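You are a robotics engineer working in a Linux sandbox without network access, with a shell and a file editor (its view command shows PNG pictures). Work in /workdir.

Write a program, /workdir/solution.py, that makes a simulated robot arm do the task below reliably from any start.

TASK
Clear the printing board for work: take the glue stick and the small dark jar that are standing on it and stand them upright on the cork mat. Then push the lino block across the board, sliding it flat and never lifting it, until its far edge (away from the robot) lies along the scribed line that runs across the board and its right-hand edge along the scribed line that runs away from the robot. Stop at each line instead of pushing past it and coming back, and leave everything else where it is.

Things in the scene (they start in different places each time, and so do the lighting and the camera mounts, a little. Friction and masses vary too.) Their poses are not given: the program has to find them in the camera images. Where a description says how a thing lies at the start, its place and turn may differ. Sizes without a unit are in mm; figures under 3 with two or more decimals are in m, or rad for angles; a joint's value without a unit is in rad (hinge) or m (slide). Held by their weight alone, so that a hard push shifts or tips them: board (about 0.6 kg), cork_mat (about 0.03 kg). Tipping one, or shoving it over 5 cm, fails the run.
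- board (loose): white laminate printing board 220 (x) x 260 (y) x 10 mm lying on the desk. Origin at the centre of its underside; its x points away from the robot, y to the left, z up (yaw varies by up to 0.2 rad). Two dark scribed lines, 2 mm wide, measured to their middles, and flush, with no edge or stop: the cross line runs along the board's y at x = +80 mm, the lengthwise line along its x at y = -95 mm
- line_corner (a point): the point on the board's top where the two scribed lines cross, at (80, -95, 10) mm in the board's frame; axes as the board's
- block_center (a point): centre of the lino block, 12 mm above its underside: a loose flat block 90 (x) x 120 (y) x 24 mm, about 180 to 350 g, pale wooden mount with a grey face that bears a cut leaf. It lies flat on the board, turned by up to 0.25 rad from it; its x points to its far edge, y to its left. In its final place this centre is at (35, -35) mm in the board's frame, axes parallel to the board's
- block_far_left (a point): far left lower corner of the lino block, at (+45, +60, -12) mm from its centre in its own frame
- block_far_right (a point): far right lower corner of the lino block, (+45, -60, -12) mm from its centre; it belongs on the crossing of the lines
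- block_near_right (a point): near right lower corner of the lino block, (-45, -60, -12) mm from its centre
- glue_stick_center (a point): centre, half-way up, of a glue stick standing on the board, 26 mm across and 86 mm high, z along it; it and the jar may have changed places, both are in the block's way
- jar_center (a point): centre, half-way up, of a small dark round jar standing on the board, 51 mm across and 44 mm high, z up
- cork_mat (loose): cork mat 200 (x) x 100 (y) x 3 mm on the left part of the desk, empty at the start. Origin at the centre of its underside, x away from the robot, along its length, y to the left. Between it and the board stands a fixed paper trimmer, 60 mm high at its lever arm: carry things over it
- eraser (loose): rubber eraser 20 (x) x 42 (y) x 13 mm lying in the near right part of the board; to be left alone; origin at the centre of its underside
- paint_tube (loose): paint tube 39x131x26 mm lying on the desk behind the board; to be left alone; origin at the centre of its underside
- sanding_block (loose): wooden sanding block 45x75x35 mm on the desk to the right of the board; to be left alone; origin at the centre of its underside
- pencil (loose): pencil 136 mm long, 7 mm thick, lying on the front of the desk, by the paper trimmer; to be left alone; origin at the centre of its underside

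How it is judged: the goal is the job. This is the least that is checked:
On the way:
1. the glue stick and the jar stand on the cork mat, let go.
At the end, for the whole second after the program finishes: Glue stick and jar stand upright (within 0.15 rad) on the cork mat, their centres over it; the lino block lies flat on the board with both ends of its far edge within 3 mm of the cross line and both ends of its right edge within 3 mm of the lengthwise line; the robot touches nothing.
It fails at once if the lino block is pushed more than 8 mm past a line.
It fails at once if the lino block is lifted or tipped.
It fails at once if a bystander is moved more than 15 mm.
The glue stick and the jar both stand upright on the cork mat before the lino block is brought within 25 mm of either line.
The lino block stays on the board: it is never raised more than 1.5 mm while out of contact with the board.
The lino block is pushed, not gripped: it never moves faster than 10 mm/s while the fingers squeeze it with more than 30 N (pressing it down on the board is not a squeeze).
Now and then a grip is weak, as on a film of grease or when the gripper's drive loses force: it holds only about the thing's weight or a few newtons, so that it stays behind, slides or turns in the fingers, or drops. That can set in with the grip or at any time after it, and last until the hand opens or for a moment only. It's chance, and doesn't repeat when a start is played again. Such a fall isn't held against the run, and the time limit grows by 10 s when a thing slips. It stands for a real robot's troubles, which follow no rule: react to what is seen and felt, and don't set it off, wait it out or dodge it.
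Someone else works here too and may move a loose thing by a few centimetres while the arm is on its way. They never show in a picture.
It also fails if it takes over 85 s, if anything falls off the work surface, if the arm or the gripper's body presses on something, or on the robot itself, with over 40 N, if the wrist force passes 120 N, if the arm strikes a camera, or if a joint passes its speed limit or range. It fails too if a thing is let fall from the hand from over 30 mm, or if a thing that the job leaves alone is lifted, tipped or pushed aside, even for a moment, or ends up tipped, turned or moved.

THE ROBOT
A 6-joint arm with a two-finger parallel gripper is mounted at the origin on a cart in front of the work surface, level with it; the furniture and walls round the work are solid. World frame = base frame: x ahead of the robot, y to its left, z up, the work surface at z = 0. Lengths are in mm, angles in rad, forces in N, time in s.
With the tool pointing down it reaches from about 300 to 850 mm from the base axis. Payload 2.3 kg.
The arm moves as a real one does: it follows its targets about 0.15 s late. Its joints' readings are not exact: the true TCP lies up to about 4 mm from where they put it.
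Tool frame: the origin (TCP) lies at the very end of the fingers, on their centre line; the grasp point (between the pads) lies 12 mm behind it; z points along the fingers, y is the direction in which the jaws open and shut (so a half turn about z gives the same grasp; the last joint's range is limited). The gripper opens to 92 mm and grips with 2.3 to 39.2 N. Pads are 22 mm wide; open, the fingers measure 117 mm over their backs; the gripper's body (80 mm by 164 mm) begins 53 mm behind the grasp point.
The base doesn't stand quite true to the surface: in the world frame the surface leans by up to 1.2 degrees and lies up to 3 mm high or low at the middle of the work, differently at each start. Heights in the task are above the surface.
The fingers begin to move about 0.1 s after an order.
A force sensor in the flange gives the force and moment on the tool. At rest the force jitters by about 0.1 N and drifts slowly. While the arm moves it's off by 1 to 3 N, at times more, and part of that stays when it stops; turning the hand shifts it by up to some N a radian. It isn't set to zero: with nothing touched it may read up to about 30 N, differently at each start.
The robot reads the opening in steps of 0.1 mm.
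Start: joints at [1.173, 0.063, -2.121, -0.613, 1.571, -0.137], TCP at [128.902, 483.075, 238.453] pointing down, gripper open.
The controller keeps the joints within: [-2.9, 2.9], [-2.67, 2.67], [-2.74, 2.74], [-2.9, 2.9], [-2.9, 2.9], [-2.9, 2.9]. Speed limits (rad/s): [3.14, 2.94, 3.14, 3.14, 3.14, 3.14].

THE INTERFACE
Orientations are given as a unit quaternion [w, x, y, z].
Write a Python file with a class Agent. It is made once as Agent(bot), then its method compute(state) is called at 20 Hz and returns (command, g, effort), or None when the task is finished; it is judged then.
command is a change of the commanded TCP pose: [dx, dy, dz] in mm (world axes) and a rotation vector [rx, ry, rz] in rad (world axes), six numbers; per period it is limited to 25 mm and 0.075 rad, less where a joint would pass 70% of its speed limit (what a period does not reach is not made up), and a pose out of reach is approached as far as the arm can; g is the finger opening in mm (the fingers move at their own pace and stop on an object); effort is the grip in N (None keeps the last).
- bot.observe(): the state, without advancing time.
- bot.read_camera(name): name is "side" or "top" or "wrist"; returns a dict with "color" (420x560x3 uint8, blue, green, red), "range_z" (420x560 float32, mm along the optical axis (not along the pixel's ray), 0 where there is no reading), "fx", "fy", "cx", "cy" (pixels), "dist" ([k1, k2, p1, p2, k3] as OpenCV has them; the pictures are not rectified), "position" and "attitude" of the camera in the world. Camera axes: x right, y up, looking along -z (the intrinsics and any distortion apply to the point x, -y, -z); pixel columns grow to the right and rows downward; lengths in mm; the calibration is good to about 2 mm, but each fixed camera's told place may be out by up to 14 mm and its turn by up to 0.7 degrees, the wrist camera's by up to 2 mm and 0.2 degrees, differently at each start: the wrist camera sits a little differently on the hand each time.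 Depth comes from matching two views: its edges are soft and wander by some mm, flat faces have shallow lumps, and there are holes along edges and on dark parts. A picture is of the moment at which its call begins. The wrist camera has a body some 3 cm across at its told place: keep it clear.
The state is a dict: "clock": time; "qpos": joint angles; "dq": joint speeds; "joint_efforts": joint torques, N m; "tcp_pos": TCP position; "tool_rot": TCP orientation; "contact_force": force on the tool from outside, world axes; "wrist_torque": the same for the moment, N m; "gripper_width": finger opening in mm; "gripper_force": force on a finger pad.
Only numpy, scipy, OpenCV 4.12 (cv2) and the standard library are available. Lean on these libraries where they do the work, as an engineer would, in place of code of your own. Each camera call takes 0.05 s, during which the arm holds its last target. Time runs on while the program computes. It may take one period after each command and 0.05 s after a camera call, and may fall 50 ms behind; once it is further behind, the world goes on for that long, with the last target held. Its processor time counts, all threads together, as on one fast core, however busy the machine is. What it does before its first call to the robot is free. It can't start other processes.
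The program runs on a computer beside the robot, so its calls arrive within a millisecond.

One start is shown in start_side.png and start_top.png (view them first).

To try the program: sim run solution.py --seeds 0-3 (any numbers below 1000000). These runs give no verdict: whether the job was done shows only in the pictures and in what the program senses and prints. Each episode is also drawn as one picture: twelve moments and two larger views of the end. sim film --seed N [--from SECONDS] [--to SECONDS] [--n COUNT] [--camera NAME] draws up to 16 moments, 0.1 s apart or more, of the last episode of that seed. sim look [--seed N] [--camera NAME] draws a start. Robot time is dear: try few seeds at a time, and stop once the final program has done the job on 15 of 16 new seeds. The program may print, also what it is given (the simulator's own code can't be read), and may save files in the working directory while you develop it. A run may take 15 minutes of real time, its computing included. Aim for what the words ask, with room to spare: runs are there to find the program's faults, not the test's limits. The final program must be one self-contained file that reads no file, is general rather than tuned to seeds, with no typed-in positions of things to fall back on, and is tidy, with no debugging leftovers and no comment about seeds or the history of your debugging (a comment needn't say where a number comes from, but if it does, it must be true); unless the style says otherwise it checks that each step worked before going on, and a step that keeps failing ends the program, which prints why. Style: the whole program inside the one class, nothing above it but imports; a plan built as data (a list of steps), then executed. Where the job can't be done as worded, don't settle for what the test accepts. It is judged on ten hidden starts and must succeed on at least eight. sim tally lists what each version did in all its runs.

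View /workdir/start_side.png

View /workdir/start_top.png

```bash
cd /workdir; ls -la; sim --help; sim run --help; sim film --help; sim look --help; nproc; python3 -V; python3 -c "import matplotlib"
```

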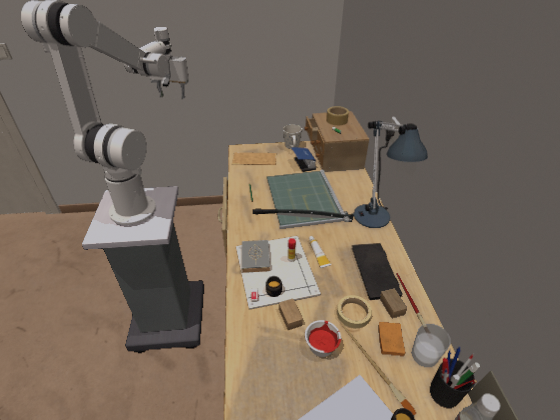

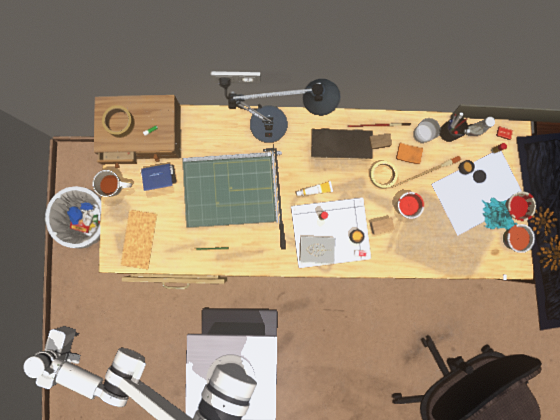

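```text
total 616
drwxr-xr-x  3 agent agent   4096 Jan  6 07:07 .
drwxr-xr-x 23 root  root    4096 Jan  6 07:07 ..
drwxr-xr-x  2 agent agent   4096 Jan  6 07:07 pics
-rw-r--r--  1 agent agent 280509 Jan  1  1970 start_side.png
-rw-r--r--  1 agent agent 333839 Jan  1  1970 start_top.png
usage: sim [-h] {run,look,film,tally} ...

positional arguments:
  {run,look,film,tally}

options:
  -h, --help            show this help message and exit
usage: sim run [-h] [--seeds SEEDS] [--film] program

positional arguments:
  program

options:
  -h, --help     show this help message and exit
  --seeds SEEDS
  --film
usage: sim film [-h] [--seed SEED] [--from START] [--to STOP] [--n N]
                [--camera CAMERA]

options:
  -h, --help       show this help message and exit
  --seed SEED
  --from START
  --to STOP
  --n N
  --camera CAMERA
usage: sim look [-h] [--seed SEED] [--camera CAMERA]

options:
  -h, --help       show this help message and exit
  --seed SEED
  --camera CAMERA
4
Python 3.13.15
Traceback (most recent call last):
  File "<string>", line 1, in <module>
    import matplotlib
ModuleNotFoundError: No module named 'matplotlib'
```

```bash
cd /workdir; mkdir -p d; cat > p0.py <<'E'
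import numpy as np, pickle, time, os
class Agent:
    def __init__(s,bot):
        s.bot=bot
    def compute(s,st):
        d={n:s.bot.read_camera(n) for n in ('top','side','wrist')}
        d['st']=st
        print(st)
        for n in ('top','side','wrist'):
            print(n,{k:v for k,v in d[n].items() if k not in('color','range_z')})
        k=len([f for f in os.listdir('/workdir/d') if f.startswith('s')])
        pickle.dump(d,open(f'/workdir/d/s{k}.pkl','wb'))
        return None
E
sim run p0.py --seeds 0-3; ls d pics; sim tally
```

```text
seed 0: ran (1.45 s)
  peaks (forces smoothed over 0.04 s; joint_speed as a share of its limit): {'wrist_N': 0.02, 'joint_speed': 0.0}
  printed:
    {'clock': 0.0, 'qpos': array([ 1.17299089,  0.06341078, -2.1207719 , -0.61255767,  1.57080384,
           -0.13702561]), 'dq': array([ 3.28289115e-04, -1.88121908e-04, -2.62033615e-04,  4.76573562e-05,
           -6.19573689e-04, -7.66017929e-05]), 'joint_efforts': array([ 1.81971989e-02, -1.83072187e+01,  1.57322980e+01, -3.74526785e+00,
           -1.75643579e-02,  1.88712003e-02]), 'tcp_pos': array([128.83890053, 482.91651083, 238.27804385]), 'tool_rot': array([ 2.01889548e-04,  7.93042835e-01,  6.09165733e-01, -3.61845219e-04]), 'contact_force': array([  4.28026044,   7.70402269, -12.8708981 ]), 'wrist_torque': array([ 0.19725659, -0.2507949 , -0.08371116]), 'gripper_force': 0.0, 'gripper_width': 91.80000000000001}
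    top {'fx': 533.1174036508255, 'fy': 533.1174036508255, 'cx': 272.45088172592205, 'cy': 215.17608690314188, 'dist': array([-0.12540745,  0.        ,  0.        ,  0.        ,  0.        ]), 'position': array([ 489.15300424, -118.655433  , 1872.92516726]), 'attitude': array([-0.70574938, -0.02041211,  0.01291359,  0.70804972])}
    side {'fx': 368.4091218319992, 'fy': 368.4091218319992, 'cx': 277.85996957426624, 'cy': 211.63777754837596, 'dist': array([-0.0139038,  0.       ,  0.       ,  0.       ,  0.       ]), 'position': array([  449.231394  , -1120.80117387,   905.05720816]), 'attitude': array([ 0.9043771 ,  0.42218037, -0.01378734, -0.06062762])}
    wrist {'fx': 323.07897145069575, 'fy': 323.07897145069575, 'cx': 282.0980843156661, 'cy': 211.0128902662333, 'dist': array([0.00177122, 0.        , 0.        , 0.        , 0.        ]), 'position': array([153.72042888, 552.30947939, 390.08444219]), 'attitude': array([ 0.98216932, -0.13519281,  0.01799068, -0.12939346])}
seed 1: ran (1.45 s)
  peaks (forces smoothed over 0.04 s; joint_speed as a share of its limit): {'wrist_N': 0.02, 'joint_speed': 0.0}
  printed:
    {'clock': 0.0, 'qpos': array([ 1.17301299,  0.06391709, -2.12075187, -0.61256795,  1.57081003,
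           -0.13699394]), 'dq': array([-6.59597204e-05,  8.43842748e-05,  5.37721477e-05, -1.67396946e-04,
            1.02677812e-03,  8.03940544e-04]), 'joint_efforts': array([ -0.23721558, -15.32340116,  15.79788781,  -3.74890018,
             0.02806593,   0.04389935]), 'tcp_pos': array([128.82337164, 482.91133439, 238.0389801 ]), 'tool_rot': array([ 3.17055056e-04,  7.93045651e-01,  6.09161858e-01, -5.70148836e-04]), 'contact_force': array([ 1.00286478, -7.7171033 , -3.32898916]), 'wrist_torque': array([-0.07841566,  0.02912832, -0.0787969 ]), 'gripper_force': 0.0, 'gripper_width': 91.80000000000001}
    top {'fx': 533.1174036508255, 'fy': 533.1174036508255, 'cx': 272.45088172592205, 'cy': 215.17608690314188, 'dist': array([-0.12540745,  0.        ,  0.        ,  0.        ,  0.        ]), 'position': array([ 509.18435687, -103.44038233, 1860.29859031]), 'attitude': array([-0.70031991, -0.00500009,  0.00465742,  0.71379642])}
    side {'fx': 368.4091218319992, 'fy': 368.4091218319992, 'cx': 277.85996957426624, 'cy': 211.63777754837596, 'dist': array([-0.0139038,  0.       ,  0.       ,  0.       ,  0.       ]), 'position': array([  482.28153366, -1105.47456237,   940.03660012]), 'attitude': array([ 0.91484918,  0.40026795, -0.00771923, -0.05269679])}
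    wrist {'fx': 323.07897145069575, 'fy': 323.07897145069575, 'cx': 282.0980843156661, 'cy': 211.0128902662333, 'dist': array([0.00177122, 0.        , 0.        , 0.        , 0.        ]), 'position': array([153.74297163, 552.37772634, 389.84054036]), 'attitude': array([ 0.9821416 , -0.13539864,  0.01804788, -0.1293807 ])}
seed 2: ran (1.45 s)
  peaks (forces smoothed over 0.04 s; joint_speed as a share of its limit): {'wrist_N': 0.03, 'joint_speed': 0.0}
  printed:
    {'clock': 0.0, 'qpos': array([ 1.17301642,  0.06393253, -2.12078697, -0.61256042,  1.57079358,
           -0.13698444]), 'dq': array([-0.0002591 , -0.00043791,  0.00021365,  0.00028015,  0.0008715 ,
           -0.00028649]), 'joint_efforts': array([ 8.37464757e-02, -1.58360520e+01,  1.57112465e+01, -3.74239126e+00,
           -1.14861831e-02, -3.42114016e-02]), 'tcp_pos': array([128.81868138, 482.89517549, 238.01319483]), 'tool_rot': array([ 3.38577974e-04,  7.93047483e-01,  6.09159442e-01, -5.91298972e-04]), 'contact_force': array([ -0.32469658,  -2.63432555, -11.14462468]), 'wrist_torque': array([ 0.08157353,  0.15781518, -0.03858747]), 'gripper_force': 0.0, 'gripper_width': 91.80000000000001}
    top {'fx': 533.1174036508255, 'fy': 533.1174036508255, 'cx': 272.45088172592205, 'cy': 215.17608690314188, 'dist': array([-0.12540745,  0.        ,  0.        ,  0.        ,  0.        ]), 'position': array([ 464.99502975, -143.14723013, 1895.99385454]), 'attitude': array([-0.69570629, -0.02585828,  0.01218675,  0.71775734])}
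    side {'fx': 368.4091218319992, 'fy': 368.4091218319992, 'cx': 277.85996957426624, 'cy': 211.63777754837596, 'dist': array([-0.0139038,  0.       ,  0.       ,  0.       ,  0.       ]), 'position': array([  470.7539027 , -1119.48715451,   919.37238375]), 'attitude': array([ 0.9020402 ,  0.42801146, -0.02087984, -0.05190082])}
    wrist {'fx': 323.07897145069575, 'fy': 323.07897145069575, 'cx': 282.0980843156661, 'cy': 211.0128902662333, 'dist': array([0.00177122, 0.        , 0.        , 0.        , 0.        ]), 'position': array([153.74226502, 552.35826537, 389.79660619]), 'attitude': array([ 0.98213524, -0.13543881,  0.01805767, -0.12938557])}
seed 3: ran (1.45 s)
  peaks (forces smoothed over 0.04 s; joint_speed as a share of its limit): {'wrist_N': 0.02, 'joint_speed': 0.0}
  printed:
    {'clock': 0.0, 'qpos': array([ 1.17299415,  0.06341732, -2.12078904, -0.61256222,  1.57081702,
           -0.13700045]), 'dq': array([-3.92450987e-04,  2.97534443e-04,  7.94599323e-05,  3.39226362e-04,
           -2.96332993e-04, -4.65979752e-04]), 'joint_efforts': array([ 3.20305755e-01, -1.85333630e+01,  1.56868827e+01, -3.68999556e+00,
            2.29513581e-02, -6.60632263e-03]), 'tcp_pos': array([128.83224114, 482.91235505, 238.26767305]), 'tool_rot': array([ 2.00904907e-04,  7.93049504e-01,  6.09157045e-01, -3.73423537e-04]), 'contact_force': array([3.74963302, 0.23866088, 0.84577447]), 'wrist_torque': array([ 0.00332253, -0.04998484, -0.02237949]), 'gripper_force': 0.0, 'gripper_width': 91.80000000000001}
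    top {'fx': 533.1174036508255, 'fy': 533.1174036508255, 'cx': 272.45088172592205, 'cy': 215.17608690314188, 'dist': array([-0.12540745,  0.        ,  0.        ,  0.        ,  0.        ]), 'position': array([ 448.49131711, -127.63099304, 1886.04857089]), 'attitude': array([-0.70248022, -0.02045749,  0.01876595,  0.71116163])}
    side {'fx': 368.4091218319992, 'fy': 368.4091218319992, 'cx': 277.85996957426624, 'cy': 211.63777754837596, 'dist': array([-0.0139038,  0.       ,  0.       ,  0.       ,  0.       ]), 'position': array([  429.95815208, -1110.84837286,   921.69821048]), 'attitude': array([ 0.90918525,  0.41253074, -0.04140342, -0.03855285])}
    wrist {'fx': 323.07897145069575, 'fy': 323.07897145069575, 'cx': 282.0980843156661, 'cy': 211.0128902662333, 'dist': array([0.00177122, 0.        , 0.        , 0.        , 0.        ]), 'position': array([153.72797335, 552.30694332, 390.09022141]), 'attitude': array([ 0.9821689 , -0.13518951,  0.0179875 , -0.12940055])}
4 run
d:
s0.pkl
s1.pkl
s2.pkl
s3.pkl

pics:
version 1, p0.py: 4 runs, on seeds 0-3; peak wrist force 0 N, highest fall 0 mm, largest shift of a thing to be left alone 0 mm
The program as it stands hasn't run.
```

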